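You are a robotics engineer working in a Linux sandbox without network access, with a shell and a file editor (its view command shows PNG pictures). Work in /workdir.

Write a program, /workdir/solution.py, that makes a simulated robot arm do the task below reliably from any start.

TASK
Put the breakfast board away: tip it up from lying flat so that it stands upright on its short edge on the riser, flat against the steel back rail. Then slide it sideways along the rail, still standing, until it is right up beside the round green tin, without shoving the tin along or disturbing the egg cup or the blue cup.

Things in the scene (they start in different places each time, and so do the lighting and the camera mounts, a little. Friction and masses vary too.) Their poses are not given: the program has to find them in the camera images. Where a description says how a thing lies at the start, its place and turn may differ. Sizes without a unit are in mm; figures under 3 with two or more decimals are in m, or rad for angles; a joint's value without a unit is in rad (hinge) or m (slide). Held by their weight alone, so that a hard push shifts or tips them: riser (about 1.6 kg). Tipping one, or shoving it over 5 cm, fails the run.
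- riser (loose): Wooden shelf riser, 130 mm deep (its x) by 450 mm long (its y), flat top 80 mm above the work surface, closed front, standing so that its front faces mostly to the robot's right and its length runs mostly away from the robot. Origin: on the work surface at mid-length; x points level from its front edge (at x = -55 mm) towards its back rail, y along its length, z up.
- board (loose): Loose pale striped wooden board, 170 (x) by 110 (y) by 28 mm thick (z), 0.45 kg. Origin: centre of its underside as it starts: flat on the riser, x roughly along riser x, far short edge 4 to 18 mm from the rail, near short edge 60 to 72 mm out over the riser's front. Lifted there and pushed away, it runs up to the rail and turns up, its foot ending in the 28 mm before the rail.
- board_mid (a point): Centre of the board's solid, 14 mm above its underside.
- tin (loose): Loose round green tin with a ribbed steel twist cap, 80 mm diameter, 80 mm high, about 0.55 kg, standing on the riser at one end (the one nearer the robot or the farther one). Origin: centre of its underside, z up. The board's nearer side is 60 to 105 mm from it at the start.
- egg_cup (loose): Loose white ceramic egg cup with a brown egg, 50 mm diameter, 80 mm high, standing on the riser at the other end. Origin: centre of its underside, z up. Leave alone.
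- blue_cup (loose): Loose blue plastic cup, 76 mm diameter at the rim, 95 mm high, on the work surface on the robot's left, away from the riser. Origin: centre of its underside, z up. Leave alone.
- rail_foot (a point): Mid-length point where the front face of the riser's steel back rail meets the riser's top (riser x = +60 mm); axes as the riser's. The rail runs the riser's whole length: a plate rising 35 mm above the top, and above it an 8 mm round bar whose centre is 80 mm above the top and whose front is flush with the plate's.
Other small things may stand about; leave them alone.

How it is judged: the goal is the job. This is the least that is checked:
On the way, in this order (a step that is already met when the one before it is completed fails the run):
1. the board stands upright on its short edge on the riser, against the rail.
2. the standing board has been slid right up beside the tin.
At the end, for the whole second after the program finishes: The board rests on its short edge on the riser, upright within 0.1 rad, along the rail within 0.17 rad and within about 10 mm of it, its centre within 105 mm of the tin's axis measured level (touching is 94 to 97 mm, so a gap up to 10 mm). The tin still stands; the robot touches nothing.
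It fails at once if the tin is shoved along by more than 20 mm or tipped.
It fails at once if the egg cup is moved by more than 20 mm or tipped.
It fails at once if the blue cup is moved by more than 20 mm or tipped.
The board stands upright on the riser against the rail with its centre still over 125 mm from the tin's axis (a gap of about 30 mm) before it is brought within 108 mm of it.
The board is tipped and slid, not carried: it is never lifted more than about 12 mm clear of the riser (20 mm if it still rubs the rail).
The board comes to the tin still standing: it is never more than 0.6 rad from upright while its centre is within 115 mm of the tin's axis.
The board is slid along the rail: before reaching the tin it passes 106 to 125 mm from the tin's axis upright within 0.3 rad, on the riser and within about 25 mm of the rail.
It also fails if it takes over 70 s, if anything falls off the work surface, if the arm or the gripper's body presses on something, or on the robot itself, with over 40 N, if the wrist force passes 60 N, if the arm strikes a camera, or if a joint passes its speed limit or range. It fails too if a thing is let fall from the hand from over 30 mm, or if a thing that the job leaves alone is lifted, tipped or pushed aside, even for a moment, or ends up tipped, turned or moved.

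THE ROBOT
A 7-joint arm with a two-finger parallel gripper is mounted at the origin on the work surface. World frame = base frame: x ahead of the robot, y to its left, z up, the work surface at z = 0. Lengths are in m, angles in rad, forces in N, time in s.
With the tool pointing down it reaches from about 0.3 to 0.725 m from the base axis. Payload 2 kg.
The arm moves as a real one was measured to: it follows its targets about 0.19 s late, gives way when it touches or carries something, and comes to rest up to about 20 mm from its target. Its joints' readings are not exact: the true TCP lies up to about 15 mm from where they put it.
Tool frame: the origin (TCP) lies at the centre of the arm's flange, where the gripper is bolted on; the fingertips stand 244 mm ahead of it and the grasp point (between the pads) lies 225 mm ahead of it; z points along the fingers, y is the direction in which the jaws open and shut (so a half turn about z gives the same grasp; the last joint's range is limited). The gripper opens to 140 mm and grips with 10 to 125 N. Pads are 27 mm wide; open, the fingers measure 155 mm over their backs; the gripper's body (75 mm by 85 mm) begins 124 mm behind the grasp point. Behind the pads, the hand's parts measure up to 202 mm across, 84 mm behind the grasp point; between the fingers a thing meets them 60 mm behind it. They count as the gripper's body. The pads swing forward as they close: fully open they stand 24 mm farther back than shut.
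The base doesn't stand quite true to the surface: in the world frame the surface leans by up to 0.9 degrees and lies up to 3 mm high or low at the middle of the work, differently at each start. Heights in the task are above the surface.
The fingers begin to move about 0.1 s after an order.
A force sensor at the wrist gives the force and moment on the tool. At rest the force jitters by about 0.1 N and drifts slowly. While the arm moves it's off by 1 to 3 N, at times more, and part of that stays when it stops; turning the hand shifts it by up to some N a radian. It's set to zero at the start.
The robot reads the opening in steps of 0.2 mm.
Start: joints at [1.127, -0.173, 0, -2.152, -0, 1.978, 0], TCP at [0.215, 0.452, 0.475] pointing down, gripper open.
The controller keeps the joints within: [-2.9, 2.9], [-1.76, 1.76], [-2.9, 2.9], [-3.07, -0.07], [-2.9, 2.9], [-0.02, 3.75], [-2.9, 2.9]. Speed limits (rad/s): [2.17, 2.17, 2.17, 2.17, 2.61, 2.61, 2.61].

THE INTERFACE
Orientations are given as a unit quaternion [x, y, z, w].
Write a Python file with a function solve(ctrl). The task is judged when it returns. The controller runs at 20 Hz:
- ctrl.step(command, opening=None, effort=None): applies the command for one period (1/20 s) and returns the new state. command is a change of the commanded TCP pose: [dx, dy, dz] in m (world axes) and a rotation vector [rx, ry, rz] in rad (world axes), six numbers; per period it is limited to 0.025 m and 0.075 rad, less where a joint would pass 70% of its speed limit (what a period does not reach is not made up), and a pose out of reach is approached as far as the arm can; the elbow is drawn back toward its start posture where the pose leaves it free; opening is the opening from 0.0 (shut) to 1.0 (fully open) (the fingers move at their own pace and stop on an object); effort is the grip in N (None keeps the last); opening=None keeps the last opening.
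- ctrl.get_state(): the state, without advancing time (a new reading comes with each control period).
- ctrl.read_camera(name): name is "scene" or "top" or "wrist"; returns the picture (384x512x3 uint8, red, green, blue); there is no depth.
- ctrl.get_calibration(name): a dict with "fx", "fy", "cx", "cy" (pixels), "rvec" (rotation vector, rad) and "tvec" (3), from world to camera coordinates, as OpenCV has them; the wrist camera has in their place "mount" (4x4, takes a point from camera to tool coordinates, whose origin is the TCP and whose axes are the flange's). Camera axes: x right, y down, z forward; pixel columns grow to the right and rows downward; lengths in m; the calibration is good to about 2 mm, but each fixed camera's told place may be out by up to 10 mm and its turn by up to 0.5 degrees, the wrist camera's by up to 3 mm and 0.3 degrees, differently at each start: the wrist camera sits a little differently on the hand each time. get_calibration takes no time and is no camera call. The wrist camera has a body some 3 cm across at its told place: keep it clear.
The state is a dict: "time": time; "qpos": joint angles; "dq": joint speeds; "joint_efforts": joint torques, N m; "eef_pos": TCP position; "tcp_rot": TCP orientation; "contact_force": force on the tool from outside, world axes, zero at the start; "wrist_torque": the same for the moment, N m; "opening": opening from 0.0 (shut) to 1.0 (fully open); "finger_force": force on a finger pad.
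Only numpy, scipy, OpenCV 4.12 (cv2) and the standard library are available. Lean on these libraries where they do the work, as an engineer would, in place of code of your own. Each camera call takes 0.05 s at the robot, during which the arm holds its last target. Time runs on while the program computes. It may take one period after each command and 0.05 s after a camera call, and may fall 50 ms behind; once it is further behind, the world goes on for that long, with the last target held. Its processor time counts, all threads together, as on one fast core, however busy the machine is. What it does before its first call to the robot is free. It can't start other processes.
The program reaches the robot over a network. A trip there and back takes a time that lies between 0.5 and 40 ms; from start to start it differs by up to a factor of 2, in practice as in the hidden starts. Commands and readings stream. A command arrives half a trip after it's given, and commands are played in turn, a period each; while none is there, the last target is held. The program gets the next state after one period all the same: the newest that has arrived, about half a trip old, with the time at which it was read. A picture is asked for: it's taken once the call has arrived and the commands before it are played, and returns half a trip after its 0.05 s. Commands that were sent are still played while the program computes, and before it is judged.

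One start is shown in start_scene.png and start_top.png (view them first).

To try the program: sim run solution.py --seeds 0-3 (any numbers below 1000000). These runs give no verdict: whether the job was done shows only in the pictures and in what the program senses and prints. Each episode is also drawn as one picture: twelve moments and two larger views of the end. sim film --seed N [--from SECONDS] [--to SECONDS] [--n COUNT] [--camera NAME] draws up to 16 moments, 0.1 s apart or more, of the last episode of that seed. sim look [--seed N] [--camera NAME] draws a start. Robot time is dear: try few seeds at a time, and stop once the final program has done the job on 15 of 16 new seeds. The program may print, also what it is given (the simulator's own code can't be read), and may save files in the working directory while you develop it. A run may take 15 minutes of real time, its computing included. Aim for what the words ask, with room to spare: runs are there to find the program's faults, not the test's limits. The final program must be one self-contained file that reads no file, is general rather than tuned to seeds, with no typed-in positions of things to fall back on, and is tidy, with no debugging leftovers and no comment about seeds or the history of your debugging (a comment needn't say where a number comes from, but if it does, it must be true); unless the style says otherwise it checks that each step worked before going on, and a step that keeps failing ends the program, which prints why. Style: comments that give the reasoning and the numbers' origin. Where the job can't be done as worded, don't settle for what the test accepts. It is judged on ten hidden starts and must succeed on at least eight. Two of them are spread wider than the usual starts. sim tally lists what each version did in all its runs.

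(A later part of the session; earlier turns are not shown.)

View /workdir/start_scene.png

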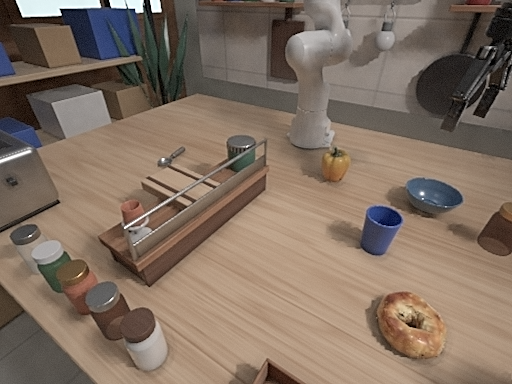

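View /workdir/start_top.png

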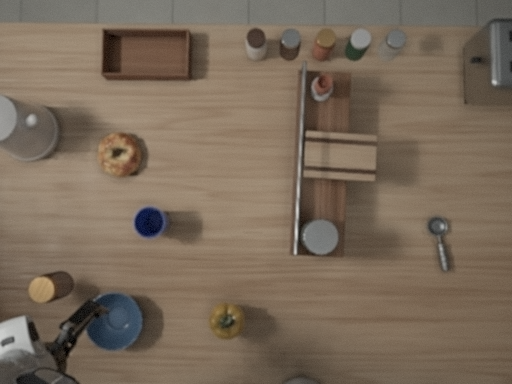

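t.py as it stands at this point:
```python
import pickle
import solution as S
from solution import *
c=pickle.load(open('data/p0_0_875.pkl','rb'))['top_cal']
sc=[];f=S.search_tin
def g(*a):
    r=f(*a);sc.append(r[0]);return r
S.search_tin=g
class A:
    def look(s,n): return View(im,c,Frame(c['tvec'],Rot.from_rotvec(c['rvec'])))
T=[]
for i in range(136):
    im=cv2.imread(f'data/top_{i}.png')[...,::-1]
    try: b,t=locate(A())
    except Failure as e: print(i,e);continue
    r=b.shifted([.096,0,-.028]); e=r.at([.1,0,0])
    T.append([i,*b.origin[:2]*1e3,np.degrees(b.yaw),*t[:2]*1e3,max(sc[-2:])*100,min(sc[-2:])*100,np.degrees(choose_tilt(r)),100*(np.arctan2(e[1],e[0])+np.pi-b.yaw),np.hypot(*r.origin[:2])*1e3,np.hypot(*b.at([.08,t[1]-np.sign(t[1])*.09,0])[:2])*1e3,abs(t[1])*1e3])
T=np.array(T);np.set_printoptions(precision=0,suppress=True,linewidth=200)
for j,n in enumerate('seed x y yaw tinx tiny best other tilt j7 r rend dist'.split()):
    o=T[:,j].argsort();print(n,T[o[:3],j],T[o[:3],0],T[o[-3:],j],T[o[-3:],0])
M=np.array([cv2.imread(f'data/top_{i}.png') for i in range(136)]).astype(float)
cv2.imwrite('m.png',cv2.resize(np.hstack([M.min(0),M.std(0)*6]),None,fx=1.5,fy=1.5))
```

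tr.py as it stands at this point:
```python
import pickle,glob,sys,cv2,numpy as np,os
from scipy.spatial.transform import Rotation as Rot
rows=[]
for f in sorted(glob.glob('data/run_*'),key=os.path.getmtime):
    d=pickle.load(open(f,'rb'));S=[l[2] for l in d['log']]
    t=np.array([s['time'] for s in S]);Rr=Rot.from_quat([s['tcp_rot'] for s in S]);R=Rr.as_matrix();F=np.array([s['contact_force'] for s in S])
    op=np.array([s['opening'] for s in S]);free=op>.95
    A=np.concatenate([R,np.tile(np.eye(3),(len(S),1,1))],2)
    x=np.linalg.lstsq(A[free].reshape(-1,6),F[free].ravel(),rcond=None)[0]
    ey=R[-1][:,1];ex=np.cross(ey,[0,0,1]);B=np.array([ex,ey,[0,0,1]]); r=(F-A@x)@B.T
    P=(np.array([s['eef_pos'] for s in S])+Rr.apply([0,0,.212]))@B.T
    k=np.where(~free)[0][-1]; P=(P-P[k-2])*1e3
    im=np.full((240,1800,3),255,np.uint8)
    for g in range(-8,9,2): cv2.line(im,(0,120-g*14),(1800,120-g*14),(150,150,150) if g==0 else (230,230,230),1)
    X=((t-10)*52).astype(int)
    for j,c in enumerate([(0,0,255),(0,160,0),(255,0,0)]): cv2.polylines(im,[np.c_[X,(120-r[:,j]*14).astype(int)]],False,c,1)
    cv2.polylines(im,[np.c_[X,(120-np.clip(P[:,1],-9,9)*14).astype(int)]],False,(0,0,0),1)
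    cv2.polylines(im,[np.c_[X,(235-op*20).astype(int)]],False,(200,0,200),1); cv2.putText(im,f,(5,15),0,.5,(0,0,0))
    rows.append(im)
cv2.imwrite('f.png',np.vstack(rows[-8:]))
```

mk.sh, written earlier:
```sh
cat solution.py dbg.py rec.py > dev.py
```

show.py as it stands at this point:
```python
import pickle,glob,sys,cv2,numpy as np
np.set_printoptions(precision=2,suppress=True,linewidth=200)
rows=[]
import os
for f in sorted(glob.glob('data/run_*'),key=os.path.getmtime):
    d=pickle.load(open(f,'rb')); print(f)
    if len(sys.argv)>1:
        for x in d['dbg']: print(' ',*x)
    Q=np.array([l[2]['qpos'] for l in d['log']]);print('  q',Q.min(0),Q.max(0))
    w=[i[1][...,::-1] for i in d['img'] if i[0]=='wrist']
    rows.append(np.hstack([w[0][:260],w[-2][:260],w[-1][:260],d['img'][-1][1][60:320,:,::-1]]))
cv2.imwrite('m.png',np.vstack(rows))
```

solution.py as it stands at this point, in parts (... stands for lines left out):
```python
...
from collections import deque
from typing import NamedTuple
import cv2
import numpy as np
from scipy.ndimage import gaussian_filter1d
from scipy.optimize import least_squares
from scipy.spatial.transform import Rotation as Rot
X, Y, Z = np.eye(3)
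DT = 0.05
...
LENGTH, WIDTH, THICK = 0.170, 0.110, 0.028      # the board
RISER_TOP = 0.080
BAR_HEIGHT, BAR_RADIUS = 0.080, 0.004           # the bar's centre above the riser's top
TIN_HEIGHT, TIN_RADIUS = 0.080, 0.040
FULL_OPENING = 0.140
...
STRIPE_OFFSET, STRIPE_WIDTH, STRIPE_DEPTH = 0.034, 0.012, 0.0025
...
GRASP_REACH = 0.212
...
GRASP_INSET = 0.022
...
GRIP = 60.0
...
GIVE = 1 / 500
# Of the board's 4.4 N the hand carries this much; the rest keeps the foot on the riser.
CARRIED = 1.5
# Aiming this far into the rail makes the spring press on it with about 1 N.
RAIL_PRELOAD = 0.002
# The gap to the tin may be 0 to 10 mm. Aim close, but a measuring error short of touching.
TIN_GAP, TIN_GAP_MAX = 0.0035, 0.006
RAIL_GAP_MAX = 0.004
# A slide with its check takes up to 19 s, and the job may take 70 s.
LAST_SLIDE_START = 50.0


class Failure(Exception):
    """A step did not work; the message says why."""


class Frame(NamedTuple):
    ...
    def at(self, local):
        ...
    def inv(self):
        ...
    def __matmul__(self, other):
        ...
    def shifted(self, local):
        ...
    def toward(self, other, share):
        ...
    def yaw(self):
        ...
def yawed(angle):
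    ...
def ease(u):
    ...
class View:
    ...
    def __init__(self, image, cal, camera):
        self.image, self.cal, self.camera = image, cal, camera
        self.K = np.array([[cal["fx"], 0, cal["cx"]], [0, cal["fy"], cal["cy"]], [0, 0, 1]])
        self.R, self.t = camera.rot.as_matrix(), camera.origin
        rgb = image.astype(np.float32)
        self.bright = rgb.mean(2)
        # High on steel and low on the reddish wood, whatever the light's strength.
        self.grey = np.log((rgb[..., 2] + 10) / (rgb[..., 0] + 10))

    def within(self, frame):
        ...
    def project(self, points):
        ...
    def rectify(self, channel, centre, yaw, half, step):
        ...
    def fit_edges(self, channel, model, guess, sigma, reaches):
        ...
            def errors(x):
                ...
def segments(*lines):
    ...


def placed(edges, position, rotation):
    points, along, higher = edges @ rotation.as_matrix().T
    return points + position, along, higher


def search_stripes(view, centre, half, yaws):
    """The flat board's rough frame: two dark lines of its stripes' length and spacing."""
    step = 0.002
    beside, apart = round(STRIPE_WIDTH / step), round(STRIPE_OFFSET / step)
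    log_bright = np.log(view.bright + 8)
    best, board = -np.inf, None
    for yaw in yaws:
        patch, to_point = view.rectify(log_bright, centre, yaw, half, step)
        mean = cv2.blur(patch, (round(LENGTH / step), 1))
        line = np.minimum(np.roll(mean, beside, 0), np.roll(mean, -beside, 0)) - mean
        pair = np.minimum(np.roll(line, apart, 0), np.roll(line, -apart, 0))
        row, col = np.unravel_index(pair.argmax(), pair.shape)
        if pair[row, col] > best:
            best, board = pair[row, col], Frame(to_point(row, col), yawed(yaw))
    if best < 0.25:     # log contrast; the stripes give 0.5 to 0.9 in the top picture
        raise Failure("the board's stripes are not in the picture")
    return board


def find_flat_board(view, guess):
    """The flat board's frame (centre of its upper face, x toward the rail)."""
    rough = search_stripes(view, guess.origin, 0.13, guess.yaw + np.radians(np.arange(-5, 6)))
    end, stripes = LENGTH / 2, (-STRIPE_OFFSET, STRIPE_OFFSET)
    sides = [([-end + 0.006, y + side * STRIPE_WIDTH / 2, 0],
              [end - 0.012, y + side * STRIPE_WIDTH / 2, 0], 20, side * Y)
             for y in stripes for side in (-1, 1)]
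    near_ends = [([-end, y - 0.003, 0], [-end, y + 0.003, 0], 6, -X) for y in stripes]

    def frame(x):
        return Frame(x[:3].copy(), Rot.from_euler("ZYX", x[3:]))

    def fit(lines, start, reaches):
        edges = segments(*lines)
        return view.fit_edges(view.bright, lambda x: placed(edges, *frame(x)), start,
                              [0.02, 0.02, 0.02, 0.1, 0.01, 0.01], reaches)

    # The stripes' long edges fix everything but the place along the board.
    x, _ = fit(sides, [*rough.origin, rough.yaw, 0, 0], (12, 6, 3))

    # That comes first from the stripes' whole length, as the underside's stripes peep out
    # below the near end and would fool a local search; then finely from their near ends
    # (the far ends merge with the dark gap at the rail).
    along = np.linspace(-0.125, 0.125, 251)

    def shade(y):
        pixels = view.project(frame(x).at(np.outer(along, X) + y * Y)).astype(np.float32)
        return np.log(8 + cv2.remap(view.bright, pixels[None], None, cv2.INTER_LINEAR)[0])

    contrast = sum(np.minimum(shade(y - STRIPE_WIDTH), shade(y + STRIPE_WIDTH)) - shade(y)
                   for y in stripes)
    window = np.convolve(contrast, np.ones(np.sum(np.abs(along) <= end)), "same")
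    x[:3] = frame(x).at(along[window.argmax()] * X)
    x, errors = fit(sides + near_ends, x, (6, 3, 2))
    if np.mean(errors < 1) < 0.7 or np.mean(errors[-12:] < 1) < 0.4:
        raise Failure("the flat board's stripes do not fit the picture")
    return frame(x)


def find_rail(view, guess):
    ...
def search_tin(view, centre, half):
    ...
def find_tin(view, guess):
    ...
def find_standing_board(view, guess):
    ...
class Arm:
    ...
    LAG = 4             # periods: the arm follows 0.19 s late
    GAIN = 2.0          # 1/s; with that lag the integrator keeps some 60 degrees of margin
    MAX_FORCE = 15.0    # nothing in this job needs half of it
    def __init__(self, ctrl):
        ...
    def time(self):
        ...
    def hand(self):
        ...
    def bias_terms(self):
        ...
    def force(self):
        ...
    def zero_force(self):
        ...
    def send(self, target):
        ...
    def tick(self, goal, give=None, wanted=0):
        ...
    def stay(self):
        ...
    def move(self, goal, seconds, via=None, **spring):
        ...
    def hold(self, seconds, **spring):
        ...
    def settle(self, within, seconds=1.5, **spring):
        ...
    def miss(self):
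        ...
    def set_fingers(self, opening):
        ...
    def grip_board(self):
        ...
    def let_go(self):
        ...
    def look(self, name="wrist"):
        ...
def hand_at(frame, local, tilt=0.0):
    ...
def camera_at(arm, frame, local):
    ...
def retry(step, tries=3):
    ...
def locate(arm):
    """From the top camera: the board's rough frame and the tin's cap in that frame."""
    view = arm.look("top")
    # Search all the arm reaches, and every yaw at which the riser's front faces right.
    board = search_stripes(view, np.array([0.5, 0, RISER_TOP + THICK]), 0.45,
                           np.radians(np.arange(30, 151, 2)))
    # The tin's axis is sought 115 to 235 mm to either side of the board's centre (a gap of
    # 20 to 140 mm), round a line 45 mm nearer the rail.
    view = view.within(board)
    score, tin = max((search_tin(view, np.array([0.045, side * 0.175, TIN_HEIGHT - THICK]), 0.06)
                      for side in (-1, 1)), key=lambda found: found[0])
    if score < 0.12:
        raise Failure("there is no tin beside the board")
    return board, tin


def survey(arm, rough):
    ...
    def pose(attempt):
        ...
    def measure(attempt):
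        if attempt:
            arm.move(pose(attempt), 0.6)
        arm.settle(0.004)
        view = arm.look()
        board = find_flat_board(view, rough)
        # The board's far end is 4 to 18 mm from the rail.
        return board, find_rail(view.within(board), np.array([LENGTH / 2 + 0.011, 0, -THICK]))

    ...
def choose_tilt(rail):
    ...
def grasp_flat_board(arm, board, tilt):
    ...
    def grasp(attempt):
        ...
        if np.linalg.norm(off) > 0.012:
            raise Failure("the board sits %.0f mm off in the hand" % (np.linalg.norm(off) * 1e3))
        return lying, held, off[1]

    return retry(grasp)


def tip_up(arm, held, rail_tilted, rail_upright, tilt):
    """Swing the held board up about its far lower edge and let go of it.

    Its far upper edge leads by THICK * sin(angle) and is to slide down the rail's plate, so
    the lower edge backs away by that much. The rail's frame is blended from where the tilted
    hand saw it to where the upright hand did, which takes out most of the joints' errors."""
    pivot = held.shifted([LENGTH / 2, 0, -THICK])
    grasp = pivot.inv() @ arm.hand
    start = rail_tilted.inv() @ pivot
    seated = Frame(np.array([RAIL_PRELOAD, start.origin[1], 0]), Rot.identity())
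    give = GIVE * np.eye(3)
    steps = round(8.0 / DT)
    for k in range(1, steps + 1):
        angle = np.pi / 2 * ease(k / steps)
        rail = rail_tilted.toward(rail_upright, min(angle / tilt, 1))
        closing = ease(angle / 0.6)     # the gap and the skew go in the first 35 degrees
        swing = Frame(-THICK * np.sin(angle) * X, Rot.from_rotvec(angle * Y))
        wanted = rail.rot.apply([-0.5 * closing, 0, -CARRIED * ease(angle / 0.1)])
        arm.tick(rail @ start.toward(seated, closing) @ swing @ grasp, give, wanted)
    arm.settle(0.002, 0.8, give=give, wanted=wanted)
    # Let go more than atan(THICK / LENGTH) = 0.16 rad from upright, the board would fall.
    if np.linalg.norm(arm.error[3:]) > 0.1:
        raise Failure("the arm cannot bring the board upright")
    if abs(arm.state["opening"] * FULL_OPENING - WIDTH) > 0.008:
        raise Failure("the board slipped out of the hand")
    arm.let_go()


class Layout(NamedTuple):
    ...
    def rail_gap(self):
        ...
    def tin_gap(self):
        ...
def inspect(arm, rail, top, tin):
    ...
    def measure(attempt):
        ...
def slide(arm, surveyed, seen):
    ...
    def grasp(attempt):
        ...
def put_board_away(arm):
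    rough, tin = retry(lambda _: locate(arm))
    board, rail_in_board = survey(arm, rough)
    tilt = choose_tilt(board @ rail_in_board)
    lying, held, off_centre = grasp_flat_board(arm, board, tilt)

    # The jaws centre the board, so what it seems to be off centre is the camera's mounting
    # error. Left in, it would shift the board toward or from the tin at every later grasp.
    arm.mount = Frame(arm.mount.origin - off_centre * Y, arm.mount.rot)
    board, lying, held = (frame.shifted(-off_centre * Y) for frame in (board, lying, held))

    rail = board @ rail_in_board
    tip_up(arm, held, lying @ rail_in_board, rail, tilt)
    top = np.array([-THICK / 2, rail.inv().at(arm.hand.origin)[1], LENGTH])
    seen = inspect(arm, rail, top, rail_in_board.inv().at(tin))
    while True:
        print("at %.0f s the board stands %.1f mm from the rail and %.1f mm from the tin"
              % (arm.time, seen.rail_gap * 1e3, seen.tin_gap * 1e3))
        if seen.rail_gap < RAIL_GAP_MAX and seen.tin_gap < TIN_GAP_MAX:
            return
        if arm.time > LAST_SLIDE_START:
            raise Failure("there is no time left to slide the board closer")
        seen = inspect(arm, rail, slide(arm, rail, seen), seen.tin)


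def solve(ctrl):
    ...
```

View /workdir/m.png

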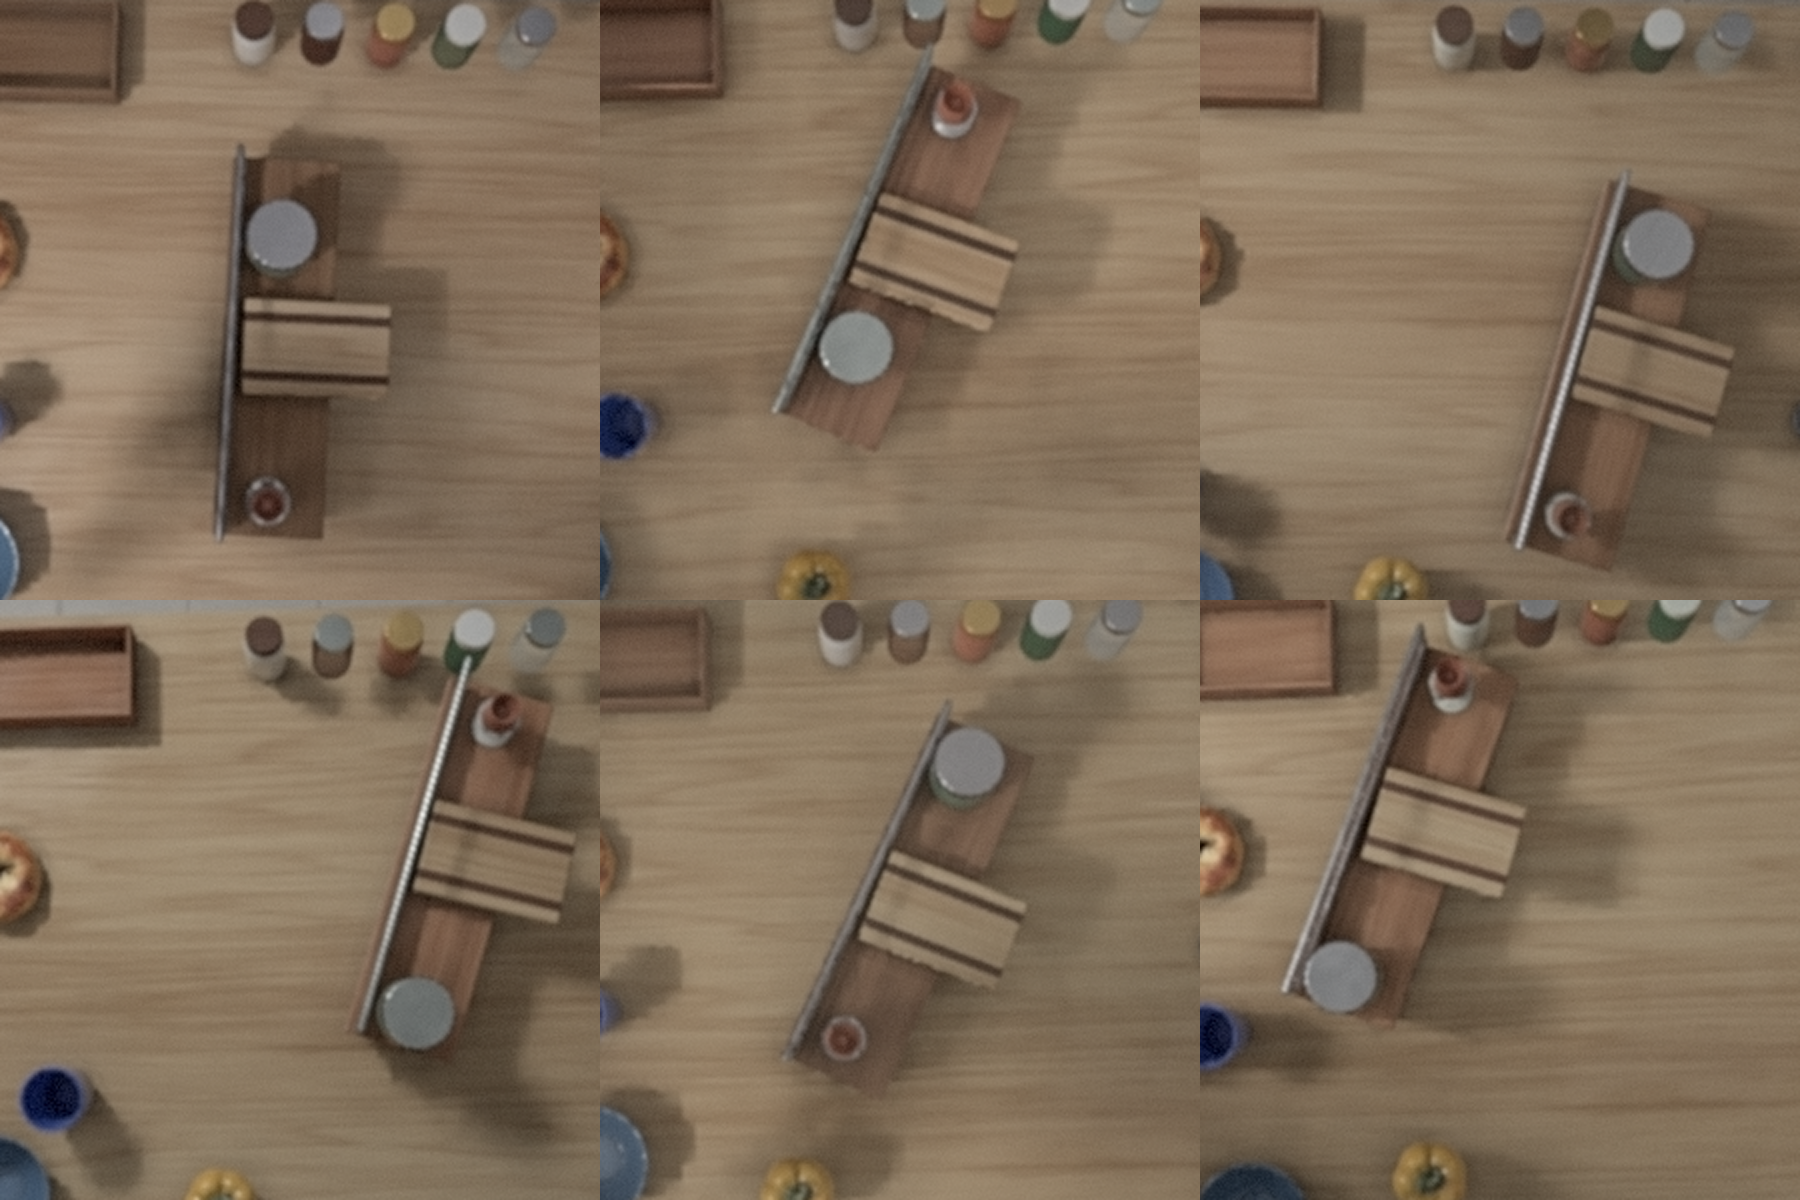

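```bash
cd /workdir; python3 - <<'E'
s=open('solution.py').read()
def rep(a,b):
    global s
    assert s.count(a)==1,a
    s=s.replace(a,b)
rep('''        # High on steel and low on the reddish wood, whatever the light's strength.
        self.grey = np.log((rgb[..., 2] + 10) / (rgb[..., 0] + 10))
''','''        # Highest on steel, which is neutral or a touch blue; low on the reddish wood and on
        # blue things, whatever the light's strength.
        self.grey = -np.abs(np.log((rgb[..., 2] + 10) / (rgb[..., 0] + 10)) - 0.15)
''')
rep("sought 115 to 235 mm","sought 100 to 240 mm");rep("20 to 140 mm","5 to 145 mm")
rep("side * 0.175, TIN_HEIGHT - THICK]), 0.06)","side * 0.17, TIN_HEIGHT - THICK]), 0.07)")
rep("RAIL_GAP_MAX = 0.004\n","""RAIL_GAP_MAX = 0.004
# The board is to stand up well clear of the tin (30 mm at the least) and only then slide.
STANDING_CLEARANCE = 0.050
""")
rep("def tip_up(arm, held, rail_tilted, rail_upright, tilt):","def tip_up(arm, held, rail_tilted, rail_upright, tilt, tin):")
rep('''    seated = Frame(np.array([RAIL_PRELOAD, start.origin[1], 0]), Rot.identity())
''','''    # If the tin is close, the foot also edges away from it at the beginning of the swing.
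    y = start.origin[1]
    y -= np.sign(tin[1]) * max(0, WIDTH / 2 + STANDING_CLEARANCE + TIN_RADIUS - abs(tin[1] - y))
    seated = Frame(np.array([RAIL_PRELOAD, y, 0]), Rot.identity())
''')
rep('''    rail = board @ rail_in_board
    tip_up(arm, held, lying @ rail_in_board, rail, tilt)
''','''    rail, tin = board @ rail_in_board, rail_in_board.inv().at(tin)
    tip_up(arm, held, lying @ rail_in_board, rail, tilt, tin)
''')
rep("top, rail_in_board.inv().at(tin))","top, tin)")
open('solution.py','w').write(s)
s=open('show.py').read()
s=s.replace("d['img'][-1][1][60:320,:,::-1]]","d['img'][-1][1][60:320,:,::-1],cv2.absdiff(d['img'][-1][1],d['img'][0][1])[60:320,:400]//1*3]").replace("w[0][:260],w[-2][:260]","w[1][:260],w[-2][:260]").replace("//1*3",".clip(0,85)*3")
open('show.py','w').write(s)
E
python3 t.py 2>/dev/null; mv data/run_* old/; sh mk.sh; for s in 99 118 58 82; do sim run dev.py --seeds $s; done; python3 show.py v; python3 tr.py
```

View /workdir/m.png

View /workdir/f.png

```text
seed [0. 1. 2.] [0. 1. 2.] [133. 134. 135.] [133. 134. 135.]
x [465. 466. 467.] [ 8. 58. 79.] [632. 636. 648.] [ 76.  41. 118.]
y [-192. -179. -173.] [ 22.  17. 114.] [130. 154. 169.] [58. 84.  8.]
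yaw [60. 60. 60.] [ 2. 11. 52.] [92. 92. 92.] [126.  35.  60.]
tinx [25. 27. 27.] [98.  9. 75.] [61. 61. 63.] [108.  24.  49.]
tiny [-196. -196. -192.] [101.  82. 131.] [190. 192. 192.] [ 29. 118.  15.]
best [20. 21. 23.] [100.  68.  40.] [41. 42. 42.] [29. 89. 87.]
other [4. 4. 4.] [40. 63. 79.] [12. 14. 14.] [114.  31.  16.]
tilt [60. 60. 60.] [0. 1. 2.] [72. 74. 74.] [ 84. 118.  18.]
j7 [158. 164. 171.] [60. 35. 22.] [247. 253. 253.] [15. 21. 58.]
r [486. 493. 495.] [ 35. 127.  48.] [678. 687. 709.] [ 41.  84. 118.]
rend [499. 501. 501.] [132.  28. 129.] [695. 701. 717.] [ 56. 106.  82.]
dist [118. 128. 132.] [99. 47. 89.] [192. 196. 196.] [131. 101.  82.]
seed 99: ran (43.59 s, 0.31 s of it while the program computed)
  peaks (forces smoothed over 0.04 s; joint_speed as a share of its limit): {'wrist_N': 4.03, 'joint_speed': 0.37}
  printed:
    at 27 s the board stands 0.0 mm from the rail and 53.8 mm from the tin
    at 42 s the board stands -0.8 mm from the rail and 1.3 mm from the tin
    done
    saved 94562
seed 99 drawn, picture: /workdir/pics/film_11_99.png
1 run
seed 118: ran (18.82 s, 0.18 s of it while the program computed)
  peaks (forces smoothed over 0.04 s; joint_speed as a share of its limit): {'wrist_N': 0.82, 'joint_speed': 0.54}
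  printed:
    trying again: the board's stripes are not in the picture
    trying again: the board's stripes are not in the picture
    stopped: the board's stripes are not in the picture
    saved 52682
seed 118 drawn, picture: /workdir/pics/film_12_118.png
1 run
seed 58: ran (43.88 s, 0.33 s of it while the program computed)
  peaks (forces smoothed over 0.04 s; joint_speed as a share of its limit): {'wrist_N': 4.82, 'joint_speed': 0.51}
  printed:
    at 27 s the board stands 1.0 mm from the rail and 66.6 mm from the tin
    at 42 s the board stands -0.1 mm from the rail and 0.9 mm from the tin
    done
    saved 77695
seed 58 drawn, picture: /workdir/pics/film_13_58.png
1 run
seed 82: ran (18.32 s, 0.18 s of it while the program computed)
  peaks (forces smoothed over 0.04 s; joint_speed as a share of its limit): {'wrist_N': 0.77, 'joint_speed': 0.3}
  printed:
    trying again: the board's stripes are not in the picture
    trying again: the board's stripes are not in the picture
    stopped: the board's stripes are not in the picture
    saved 89370
seed 82 drawn, picture: /workdir/pics/film_14_82.png
1 run
data/run_94562.pkl
  search_tin 337.6 | [  45. -122.   52.]
  search_tin 66.7 | [ 39. 164.  52.]
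  locate F([505.7  49.8 108. ] [88.  0.  0.]) | [  45. -122.   52.]
    fit n=80 in1=1.00 in1.5=1.00 in2=1.00 last=-0.0070
    fit n=92 in1=1.00 in1.5=1.00 in2=1.00 last=-0.0301
    fit n=80 in1=0.86 in1.5=0.99 in2=0.99 last=-0.0068
  survey F([512.5  31.6 113.8] [87.16  1.1  -1.73]) | F([ 95.1   0.  -28. ] [-0.39  0.    0.  ])
  choose_tilt 1047.2
    fit n=80 in1=0.89 in1.5=0.91 in2=0.93 last=0.0023
    fit n=92 in1=0.99 in1.5=1.00 in2=1.00 last=0.0138
    fit n=80 in1=0.97 in1.5=0.97 in2=1.00 last=-0.0005
    fit n=92 in1=0.98 in1.5=0.98 in2=1.00 last=0.0091
  grasp_flat_board F([504.8  30.2 106.3] [88.18  1.94  0.79]) | F([506.2  32.2 106.8] [88.33  1.85  0.52]) | 0.5
    fit n=64 in1=0.94 in1.5=0.97 in2=1.00 last=-0.0069
    fit n=80 in1=0.56 in1.5=0.69 in2=0.76 last=0.0020
  search_tin 438.2 | [ -47.2 -122.3   79.3]
    fit n=90 in1=0.78 in1.5=0.92 in2=0.97 last=0.0387
  inspect F([-14.2  22.8 169.3] [-0.39  0.    0.  ]) | F([-0.7 22.8 -0.7] [0.12 0.   0.  ]) | [ -47.4 -124.    79.3]
  slide [-14.6 -29.8 169.3]
    fit n=64 in1=0.89 in1.5=0.92 in2=0.92 last=-0.0035
    fit n=80 in1=0.44 in1.5=0.64 in2=0.72 last=0.0014
  search_tin 485.6 | [ -47.4 -124.    79.1]
    fit n=90 in1=0.80 in1.5=0.87 in2=0.91 last=0.0388
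  inspect F([-13.1 -32.2 169.1] [-0.2  0.   0. ]) | F([ -0.2 -32.2  -0.9] [0.08 0.   0.  ]) | [ -46.6 -123.7   79.1]
  q [-0.73 -0.35 -0.37 -2.33 -0.49  1.53 -0.  ] [ 1.13  0.54  0.38 -1.72  0.88  2.14  2.32]
data/run_52682.pkl
  search_tin 99.0 | [  31. -216.   52.]
  search_tin 331.9 | [ 57. 192.  52.]
  locate F([622.1 155.9 108. ] [72.  0.  0.]) | [ 57. 192.  52.]
    fit n=80 in1=1.00 in1.5=1.00 in2=1.00 last=-0.0149
    fit n=92 in1=1.00 in1.5=1.00 in2=1.00 last=-0.0316
    fit n=80 in1=1.00 in1.5=1.00 in2=1.00 last=-0.0611
  survey F([629.4 144.4 115.5] [70.61 -0.2  -1.81]) | F([ 96.3  -0.2 -28. ] [-3.5  0.   0. ])
  choose_tilt 1291.5
  q [-0.82 -0.17 -0.23 -2.21 -0.02  1.7  -0.  ] [ 1.13  0.59  0.33 -1.5   1.33  2.22  2.14]
data/run_77695.pkl
  search_tin 239.0 | [  53. -164.   52.]
  search_tin 62.1 | [ 83. 192.  52.]
  locate F([477.2 150.3 108. ] [66.  0.  0.]) | [  53. -164.   52.]
    fit n=80 in1=1.00 in1.5=1.00 in2=1.00 last=-0.0161
    fit n=92 in1=1.00 in1.5=1.00 in2=1.00 last=-0.0192
    fit n=80 in1=0.99 in1.5=1.00 in2=1.00 last=0.0517
  survey F([481.1 150.2 113.5] [64.52 -0.32 -1.1 ]) | F([ 93.7   0.1 -28. ] [2.96 0.   0.  ])
  choose_tilt 1047.2
    fit n=80 in1=0.96 in1.5=0.97 in2=0.97 last=-0.0340
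    fit n=92 in1=1.00 in1.5=1.00 in2=1.00 last=0.0221
    fit n=80 in1=1.00 in1.5=1.00 in2=1.00 last=-0.0184
    fit n=92 in1=1.00 in1.5=1.00 in2=1.00 last=0.0179
  grasp_flat_board F([472.1 149.9 109.6] [6.523e+01 1.000e-02 1.270e+00]) | F([473.3 150.8 110.4] [6.527e+01 3.000e-02 1.030e+00]) | 2.9
    fit n=64 in1=0.92 in1.5=0.94 in2=0.97 last=-0.0004
    fit n=80 in1=0.79 in1.5=0.81 in2=0.81 last=-0.0019
  search_tin 346.7 | [ -43.1 -161.8   78.5]
    fit n=90 in1=0.82 in1.5=0.96 in2=0.99 last=0.0383
  inspect F([-15.5  -2.2 168.5] [-0.02  0.    0.  ]) | F([-0.6 -2.2 -1.5] [-0.11  0.    0.  ]) | [ -43.  -163.    78.5]
  slide [-14.7 -66.9 168.5]
    fit n=64 in1=0.94 in1.5=0.95 in2=0.98 last=-0.0060
    fit n=80 in1=0.65 in1.5=0.74 in2=0.80 last=-0.0014
  search_tin 366.3 | [ -45.  -163.    76.6]
    fit n=90 in1=0.82 in1.5=0.92 in2=0.98 last=0.0386
  inspect F([-14.4 -70.7 166.6] [-0.34  0.    0.  ]) | F([ -0.8 -70.7  -3.4] [-0.08  0.    0.  ]) | [ -43.  -163.9   76.6]
  q [-0.24 -0.44 -1.06 -2.8  -0.33  1.44 -0.  ] [ 1.13  0.45  0.29 -1.42  1.44  2.47  2.6 ]
data/run_89370.pkl
  search_tin 279.7 | [  53. -196.   52.]
  search_tin 73.1 | [ 95. 164.  52.]
  locate F([575.9 -61.4 108. ] [86.  0.  0.]) | [  53. -196.   52.]
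    fit n=80 in1=1.00 in1.5=1.00 in2=1.00 last=-0.0121
    fit n=92 in1=1.00 in1.5=1.00 in2=1.00 last=-0.0200
    fit n=80 in1=0.96 in1.5=1.00 in2=1.00 last=0.0292
  survey F([588.7 -72.6 117.8] [85.44  0.31 -1.14]) | F([ 96.5   0.1 -28. ] [1.68 0.   0.  ])
  choose_tilt 1047.2
  q [-0.95 -0.37 -0.27 -2.34 -0.06  1.39 -0.  ] [ 1.13  0.89  0.32 -1.23  0.76  1.98  1.57]
Traceback (most recent call last):
  File "/workdir/tr.py", line 12, in <module>
    k=np.where(~free)[0][-1]; P=(P-P[k-2])*1e3
      ~~~~~~~~~~~~~~~~~~^^^^
IndexError: index -1 is out of bounds for axis 0 with size 0
```

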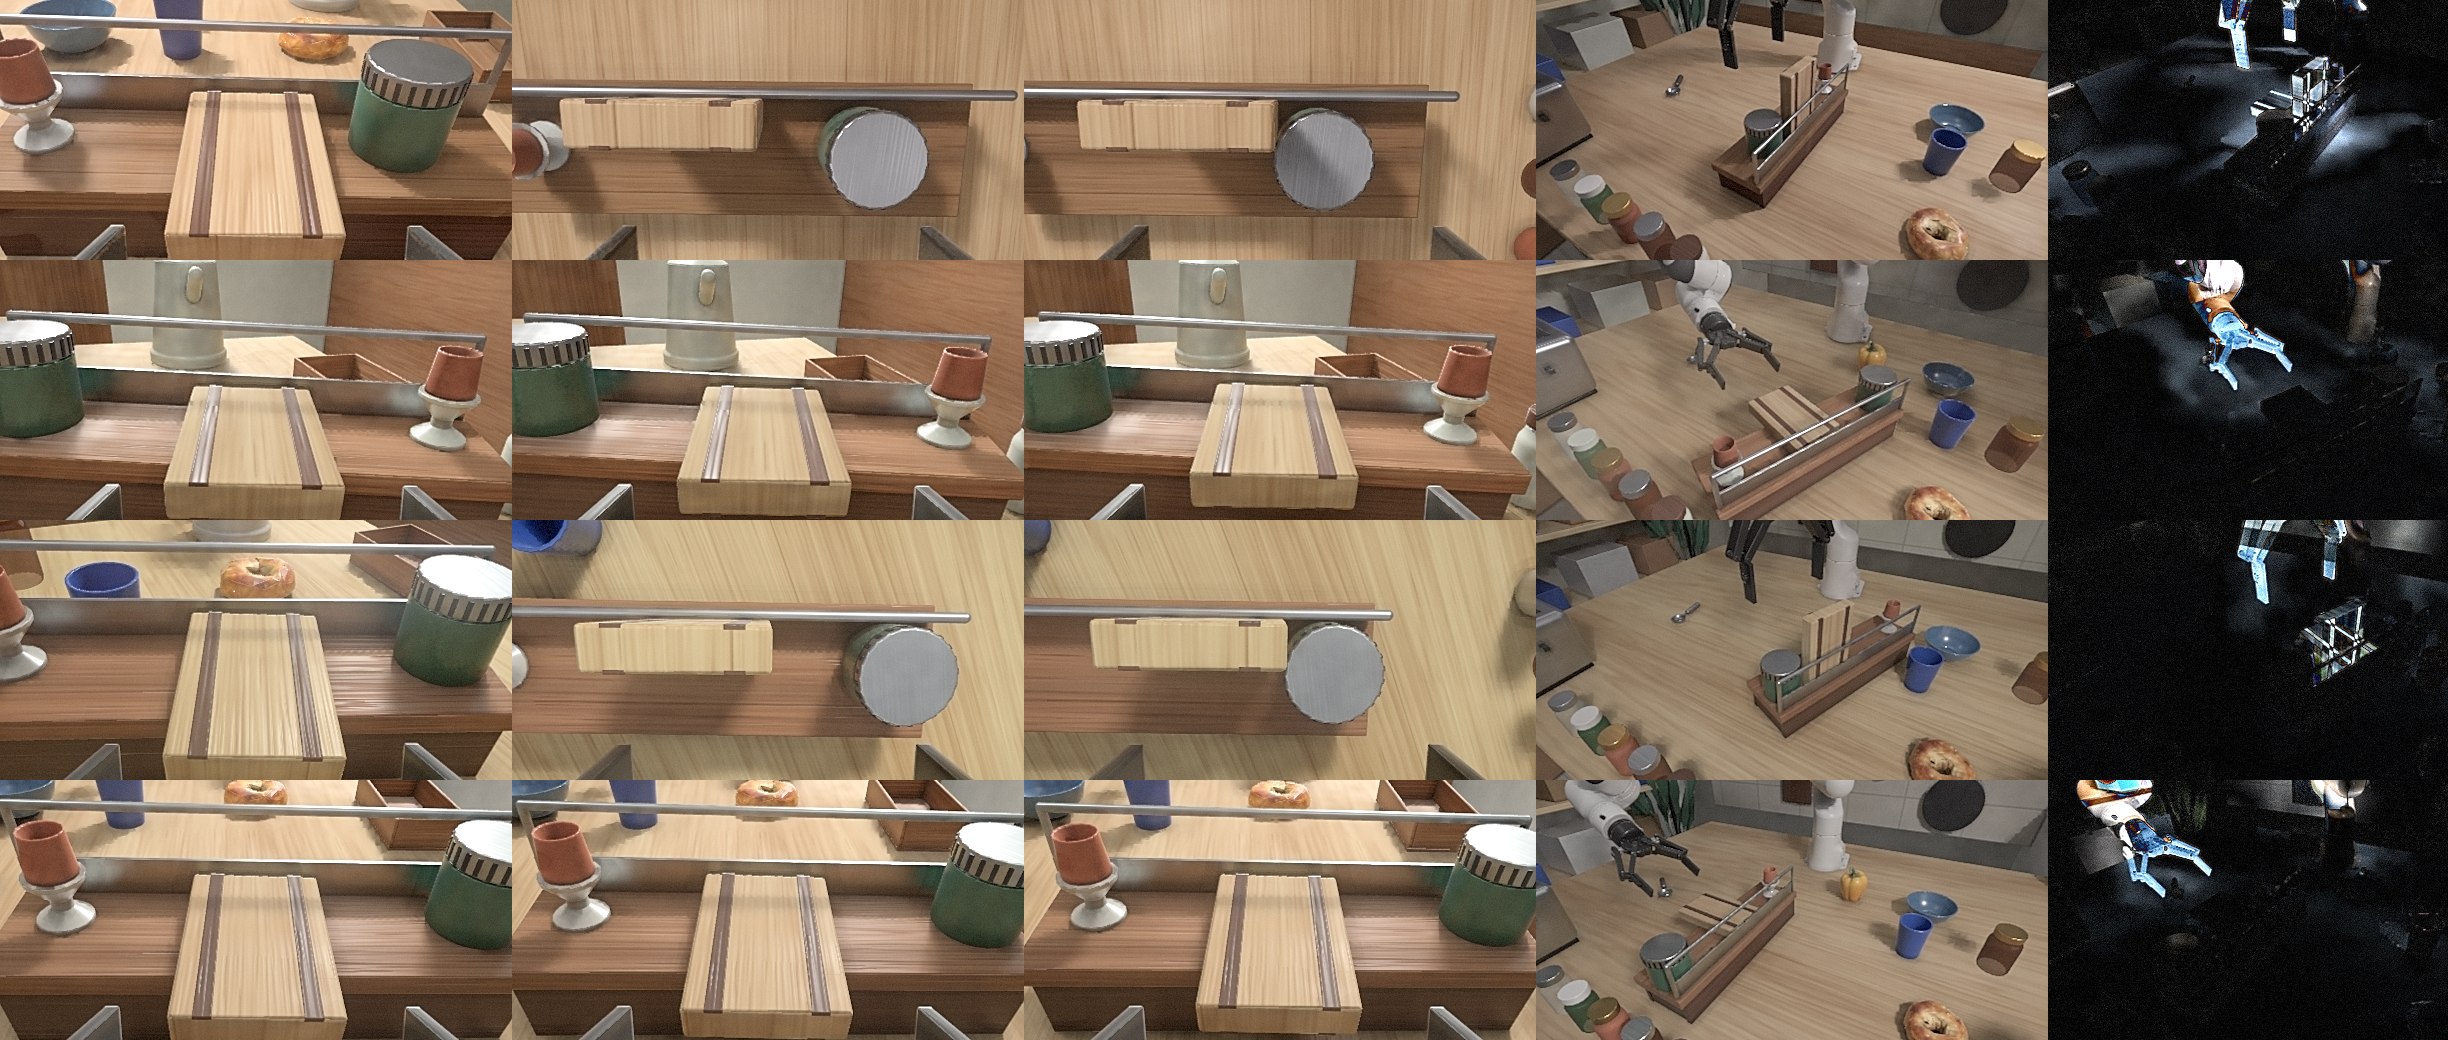

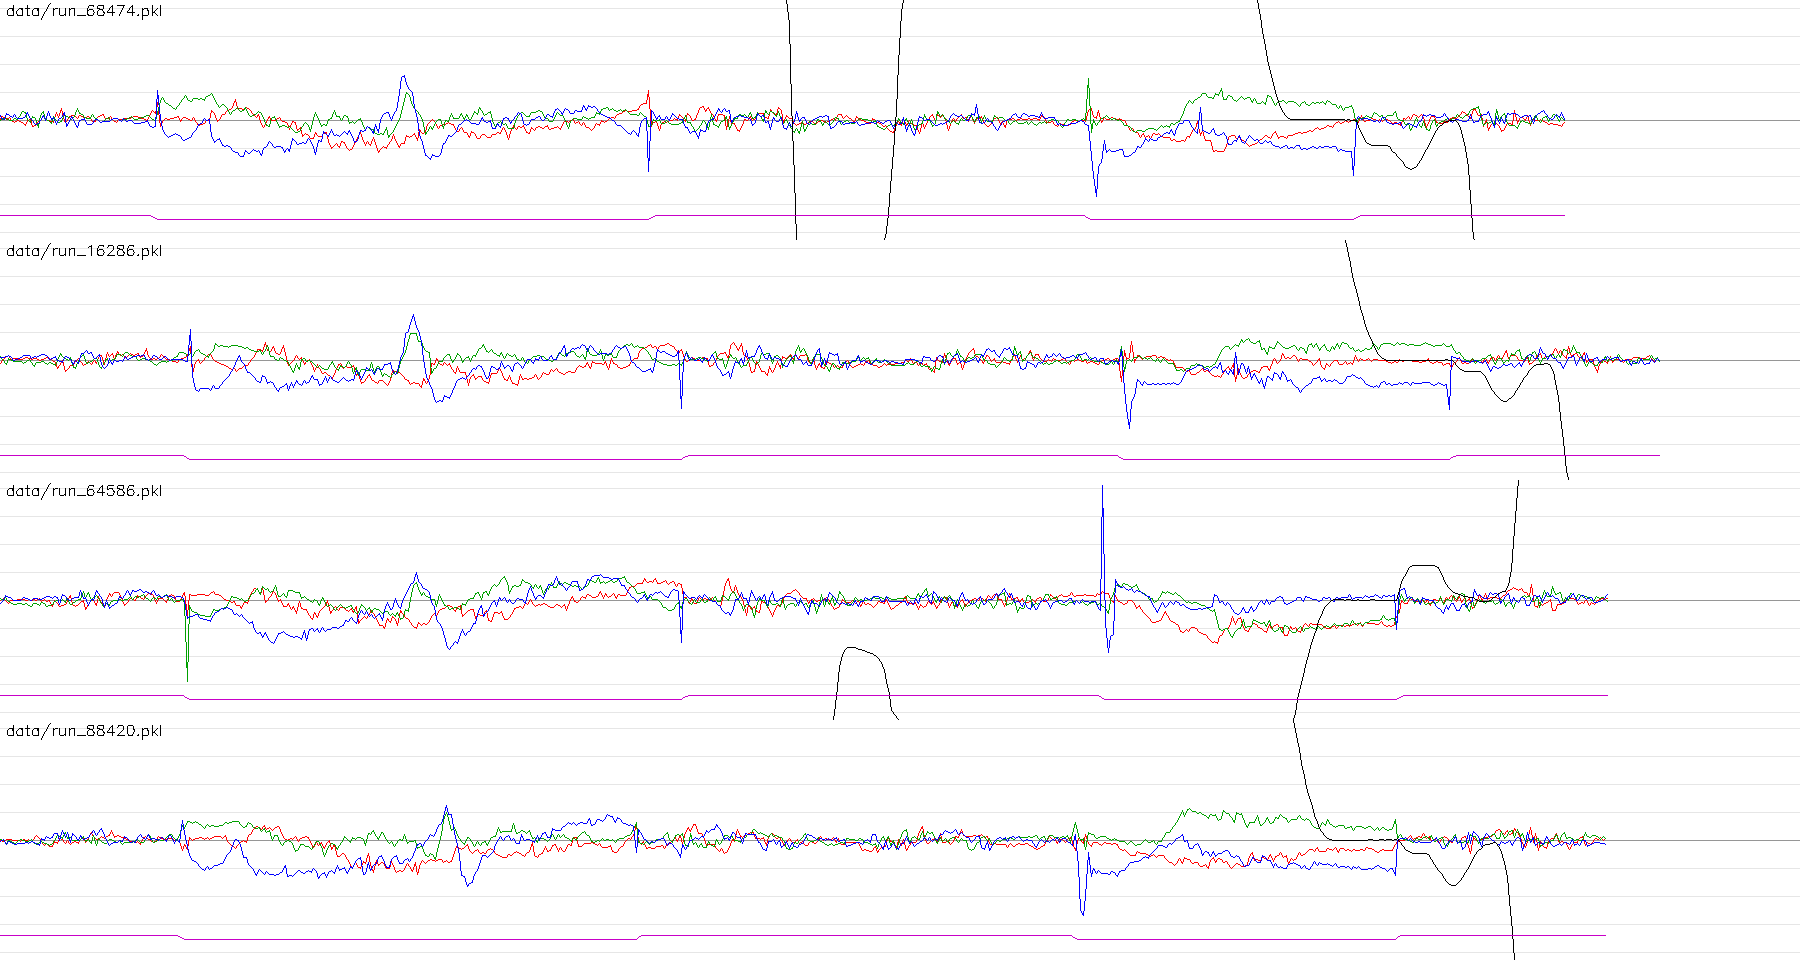

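```bash
cd /workdir; cat > t2.py <<'E'
import pickle,glob,re
import numpy as np
np.set_printoptions(precision=1,suppress=True,linewidth=200)
src=open('solution.py').read().replace("if best < 0.25:","LOG.append('%.2f'%best)\n    if best < 0.0:").replace("    if np.mean(errors < 1) < 0.7 or","    LOG.append('%.2f/%.2f'%(np.mean(errors<1),np.mean(errors[-12:]<1)))\n    if 0 and")
files=sorted(glob.glob('data/run_*')+glob.glob('old/run_*'))
mods=[]
for k in ('rgb.mean(2)','np.maximum(rgb[...,1]-.6*rgb[...,2],0)','np.maximum(rgb[...,1]-.8*rgb[...,2],0)','np.maximum(rgb[...,1]-rgb[...,2],0)'):
    g={'LOG':[]};exec(src.replace('rgb.mean(2)',k),g);mods.append(g)
def mk(g,n,im,cal,s):
    F,Rot=g['Frame'],g['Rot']
    if n!='wrist': return g['View'](im,cal,F(cal['tvec'],Rot.from_rotvec(cal['rvec'])))
    m=cal['mount'];return g['View'](im,cal,(F(s['eef_pos'],Rot.from_quat(s['tcp_rot']))@F(m[:3,3],Rot.from_matrix(m[:3,:3]))).inv())
for f in files:
    d=pickle.load(open(f,'rb'));print(f);top=[i for i in d['img'] if i[0]=='top'][0];W=[i for i in d['img'] if i[0]=='wrist']
    for g in mods:
        g['LOG'].clear()
        b=g['search_stripes'](mk(g,*top),np.array([.5,0,.108]),.45,np.radians(np.arange(56,96,2)));o=[]
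        for w in W[:3]:
            b=g['find_flat_board'](mk(g,*w),b);o.append('%s%s'%(b.origin*1e3,b.rot.as_euler('ZYX',degrees=True)))
        print('  ',*g['LOG'],*o)
E
python3 t2.py
```

```text
data/run_52682.pkl
   0.60 0.51 1.00/1.00 0.12 0.58/0.58 0.09 0.57/0.83 [629.4 144.4 115.5][70.6 -0.2 -1.8] [558.9 289.6  82.7][72.2  0.4 30.5] [629.2 172.7 102.4][ 70.  -12.2   5.5]
   0.56 0.61 1.00/1.00 0.19 0.97/1.00 0.27 0.91/1.00 [629.4 144.3 115.5][70.6 -0.3 -1.7] [620.8 145.9 107.9][72.   0.3  1. ] [620.7 145.4 106.8][71.9  0.4  1. ]
   0.50 0.63 1.00/1.00 0.35 0.99/1.00 0.38 0.98/1.00 [629.4 144.4 115.5][70.6 -0.1 -1.8] [620.7 145.7 108. ][72.   0.3  1. ] [620.7 145.3 106.7][71.9  0.5  0.9]
   0.34 0.71 1.00/1.00 0.85 0.99/0.92 0.91 1.00/1.00 [629.4 144.8 116.2][70.6 -0.4 -2.7] [620.8 146.2 107.7][72.   0.4  1. ] [620.6 145.5 106.5][71.9  0.7  0.8]
data/run_77695.pkl
   0.56 0.49 1.00/1.00 0.34 1.00/1.00 0.33 1.00/1.00 [481.1 150.2 113.5][64.5 -0.3 -1.1] [472.1 149.9 109.6][65.2  0.   1.3] [473.3 150.8 110.4][65.3  0.   1. ]
   0.52 0.54 1.00/1.00 0.44 1.00/1.00 0.44 1.00/1.00 [481.  150.1 113.5][64.5 -0.5 -1.1] [472.1 149.9 109.7][65.2  0.   1.3] [473.3 150.8 110.4][65.3  0.   1. ]
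   0.48 0.58 1.00/1.00 0.51 1.00/1.00 0.51 1.00/1.00 [481.1 150.2 113.5][64.5 -0.4 -1.1] [472.1 150.  109.6][65.2  0.   1.3] [473.3 150.8 110.4][65.3  0.   1. ]
   0.34 0.66 1.00/1.00 0.71 1.00/1.00 0.72 1.00/1.00 [481.  149.9 113.4][64.5 -0.6 -0.2] [472.  149.7 109.9][65.3  0.2  1.6] [473.3 150.7 110.5][65.3  0.2  1.1]
data/run_89370.pkl
   0.64 0.58 1.00/1.00 0.22 0.93/1.00 0.27 0.90/1.00 [588.7 -72.6 117.8][85.4  0.3 -1.1] [582.4 -73.4 106.6][86.2  1.6  1.4] [582.4 -73.9 106.3][86.1  1.5  1.4]
   0.59 0.57 1.00/1.00 0.32 0.99/1.00 0.38 0.92/1.00 [588.7 -72.5 117.8][85.4  0.4 -1.1] [582.4 -73.4 106.7][86.2  1.5  1.4] [582.4 -73.8 106.2][86.1  1.5  1.4]
   0.52 0.62 1.00/1.00 0.43 0.99/1.00 0.47 0.92/1.00 [588.7 -72.5 117.7][85.5  0.4 -1.1] [582.4 -73.5 106.8][86.1  1.5  1.4] [582.4 -73.8 106.3][86.1  1.4  1.5]
   0.36 0.72 0.99/1.00 0.73 1.00/1.00 0.80 1.00/1.00 [588.6 -72.4 117.6][85.6  0.4 -1.3] [582.5 -72.5 107.1][86.   0.9  1.1] [582.5 -73.1 106.8][86.   0.9  1.5]
data/run_94562.pkl
   0.83 0.62 1.00/1.00 0.44 0.99/1.00 0.48 0.98/1.00 [512.5  31.6 113.8][87.2  1.1 -1.7] [504.8  30.2 106.3][88.2  1.9  0.8] [506.2  32.2 106.8][88.3  1.9  0.5]
   0.70 0.66 1.00/1.00 0.47 0.99/1.00 0.52 0.99/1.00 [512.5  31.6 113.7][87.2  1.1 -1.8] [504.8  30.2 106.3][88.2  1.9  0.8] [506.2  32.2 106.8][88.3  1.8  0.5]
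   0.56 0.65 1.00/1.00 0.51 0.99/1.00 0.56 0.99/1.00 [512.5  31.6 113.9][87.2  1.  -1.7] [504.8  30.2 106.3][88.2  1.9  0.8] [506.2  32.3 106.8][88.3  1.8  0.5]
   0.30 0.59 1.00/1.00 0.63 0.99/1.00 0.69 0.99/1.00 [512.5  31.7 113.7][87.2  0.9 -1.5] [504.6  30.8 105.7][88.2  1.9  0.8] [506.1  31.9 106.8][88.3  2.   0.4]
old/run_16286.pkl
   0.84 0.73 1.00/1.00 0.56 1.00/1.00 0.63 1.00/1.00 [515.3 -25.1 118.4][64.1 -0.3 -1.3] [507.2 -24.9 109.2][65.2  0.5  1.1] [509.7 -23.8 109.8][65.3  0.6  0.9]
   0.71 0.74 1.00/1.00 0.60 1.00/1.00 0.64 1.00/1.00 [515.3 -25.  118.4][64.1 -0.2 -1.4] [507.3 -24.9 109.2][65.2  0.6  1. ] [509.7 -23.8 109.8][65.3  0.6  0.9]
   0.59 0.71 1.00/1.00 0.61 1.00/1.00 0.66 1.00/1.00 [515.4 -25.  118.4][64.1 -0.2 -1.4] [507.3 -24.8 109.2][65.2  0.5  1.1] [509.7 -23.8 109.8][65.3  0.6  0.9]
   0.32 0.66 1.00/1.00 0.65 0.99/1.00 0.78 0.95/0.92 [515.1 -25.5 117.5][64.1 -0.3 -1.1] [507.5 -24.2 108.6][65.4  0.4  1.1] [509.8 -23.4 109.7][65.4  0.4  0.8]
old/run_64586.pkl
   0.72 0.65 1.00/1.00 0.42 1.00/1.00 0.57 1.00/1.00 [623.1 104.7 116.6][85.6  0.8 -1.1] [616.5 104.1 105.3][86.4  1.4  1.6] [615.8 107.3 106.6][85.6  1.5  1.2]
   0.65 0.65 1.00/1.00 0.49 1.00/1.00 0.53 1.00/1.00 [623.1 104.8 116.7][85.6  0.8 -1.1] [616.5 104.2 105.4][86.4  1.4  1.6] [615.8 107.3 106.6][85.7  1.5  1.1]
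   0.57 0.67 1.00/1.00 0.52 1.00/1.00 0.56 1.00/1.00 [623.2 104.7 116.7][85.6  0.8 -1. ] [616.5 104.2 105.3][86.4  1.4  1.5] [615.9 107.3 106.6][85.7  1.5  1.2]
   0.40 0.77 1.00/1.00 0.62 1.00/1.00 0.67 1.00/1.00 [623.2 104.7 116.5][85.6  0.8 -0.9] [616.7 104.6 105.5][86.4  1.3  1.5] [616.  107.4 106.8][85.6  1.4  1. ]
old/run_68474.pkl
   0.80 0.76 1.00/1.00 0.45 1.00/1.00 0.51 1.00/1.00 [480.5  15.7 112.3][74.3 -0.3 -2.5] [471.3  14.6 104.7][75.2  0.5  0.3] [472.7  16.8 105.4][74.7  0.4 -0. ]
   0.69 0.74 1.00/1.00 0.51 1.00/1.00 0.58 1.00/1.00 [480.5  15.7 112.3][74.3 -0.3 -2.5] [471.2  14.5 104.7][75.1  0.6  0.3] [472.7  16.8 105.4][74.7  0.4  0. ]
   0.59 0.75 1.00/1.00 0.55 1.00/1.00 0.65 1.00/1.00 [480.5  15.7 112.3][74.3 -0.4 -2.4] [471.2  14.6 104.7][75.1  0.6  0.3] [472.6  16.8 105.4][74.7  0.4 -0. ]
   0.35 0.77 1.00/1.00 0.83 0.99/1.00 0.87 0.98/0.92 [480.6  16.2 112.2][74.2  0.2 -2.3] [471.3  14.7 104.5][75.2  0.7  0.5] [472.6  16.7 105.3][74.7  0.6  0.1]
old/run_88420.pkl
   0.83 0.70 1.00/1.00 0.31 0.97/1.00 0.43 0.90/1.00 [ 472.7 -146.1  111.3][60.5  0.  -1.6] [ 464.9 -143.9  102.5][61.2  0.7  1. ] [ 467.  -141.9  102.8][60.8  0.8  1. ]
   0.72 0.74 1.00/1.00 0.46 0.97/1.00 0.52 0.91/1.00 [ 472.7 -146.1  111.1][60.5  0.  -1.7] [ 465.  -143.7  102.4][61.2  0.7  1. ] [ 467.  -141.9  102.8][60.7  0.8  1. ]
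   0.61 0.72 1.00/1.00 0.56 0.97/1.00 0.64 0.92/1.00 [ 472.6 -146.2  111.1][60.5 -0.  -1.7] [ 465.  -143.7  102.4][61.2  0.7  1. ] [ 467.  -141.9  102.8][60.7  0.8  1. ]
   0.38 0.86 1.00/1.00 0.92 1.00/1.00 0.94 0.99/0.92 [ 472.6 -146.2  110.9][60.5 -0.3 -1.3] [ 465.5 -142.6  102. ][61.3  0.2  1.1] [ 467.3 -141.3  102.7][60.8  0.4  1. ]
```

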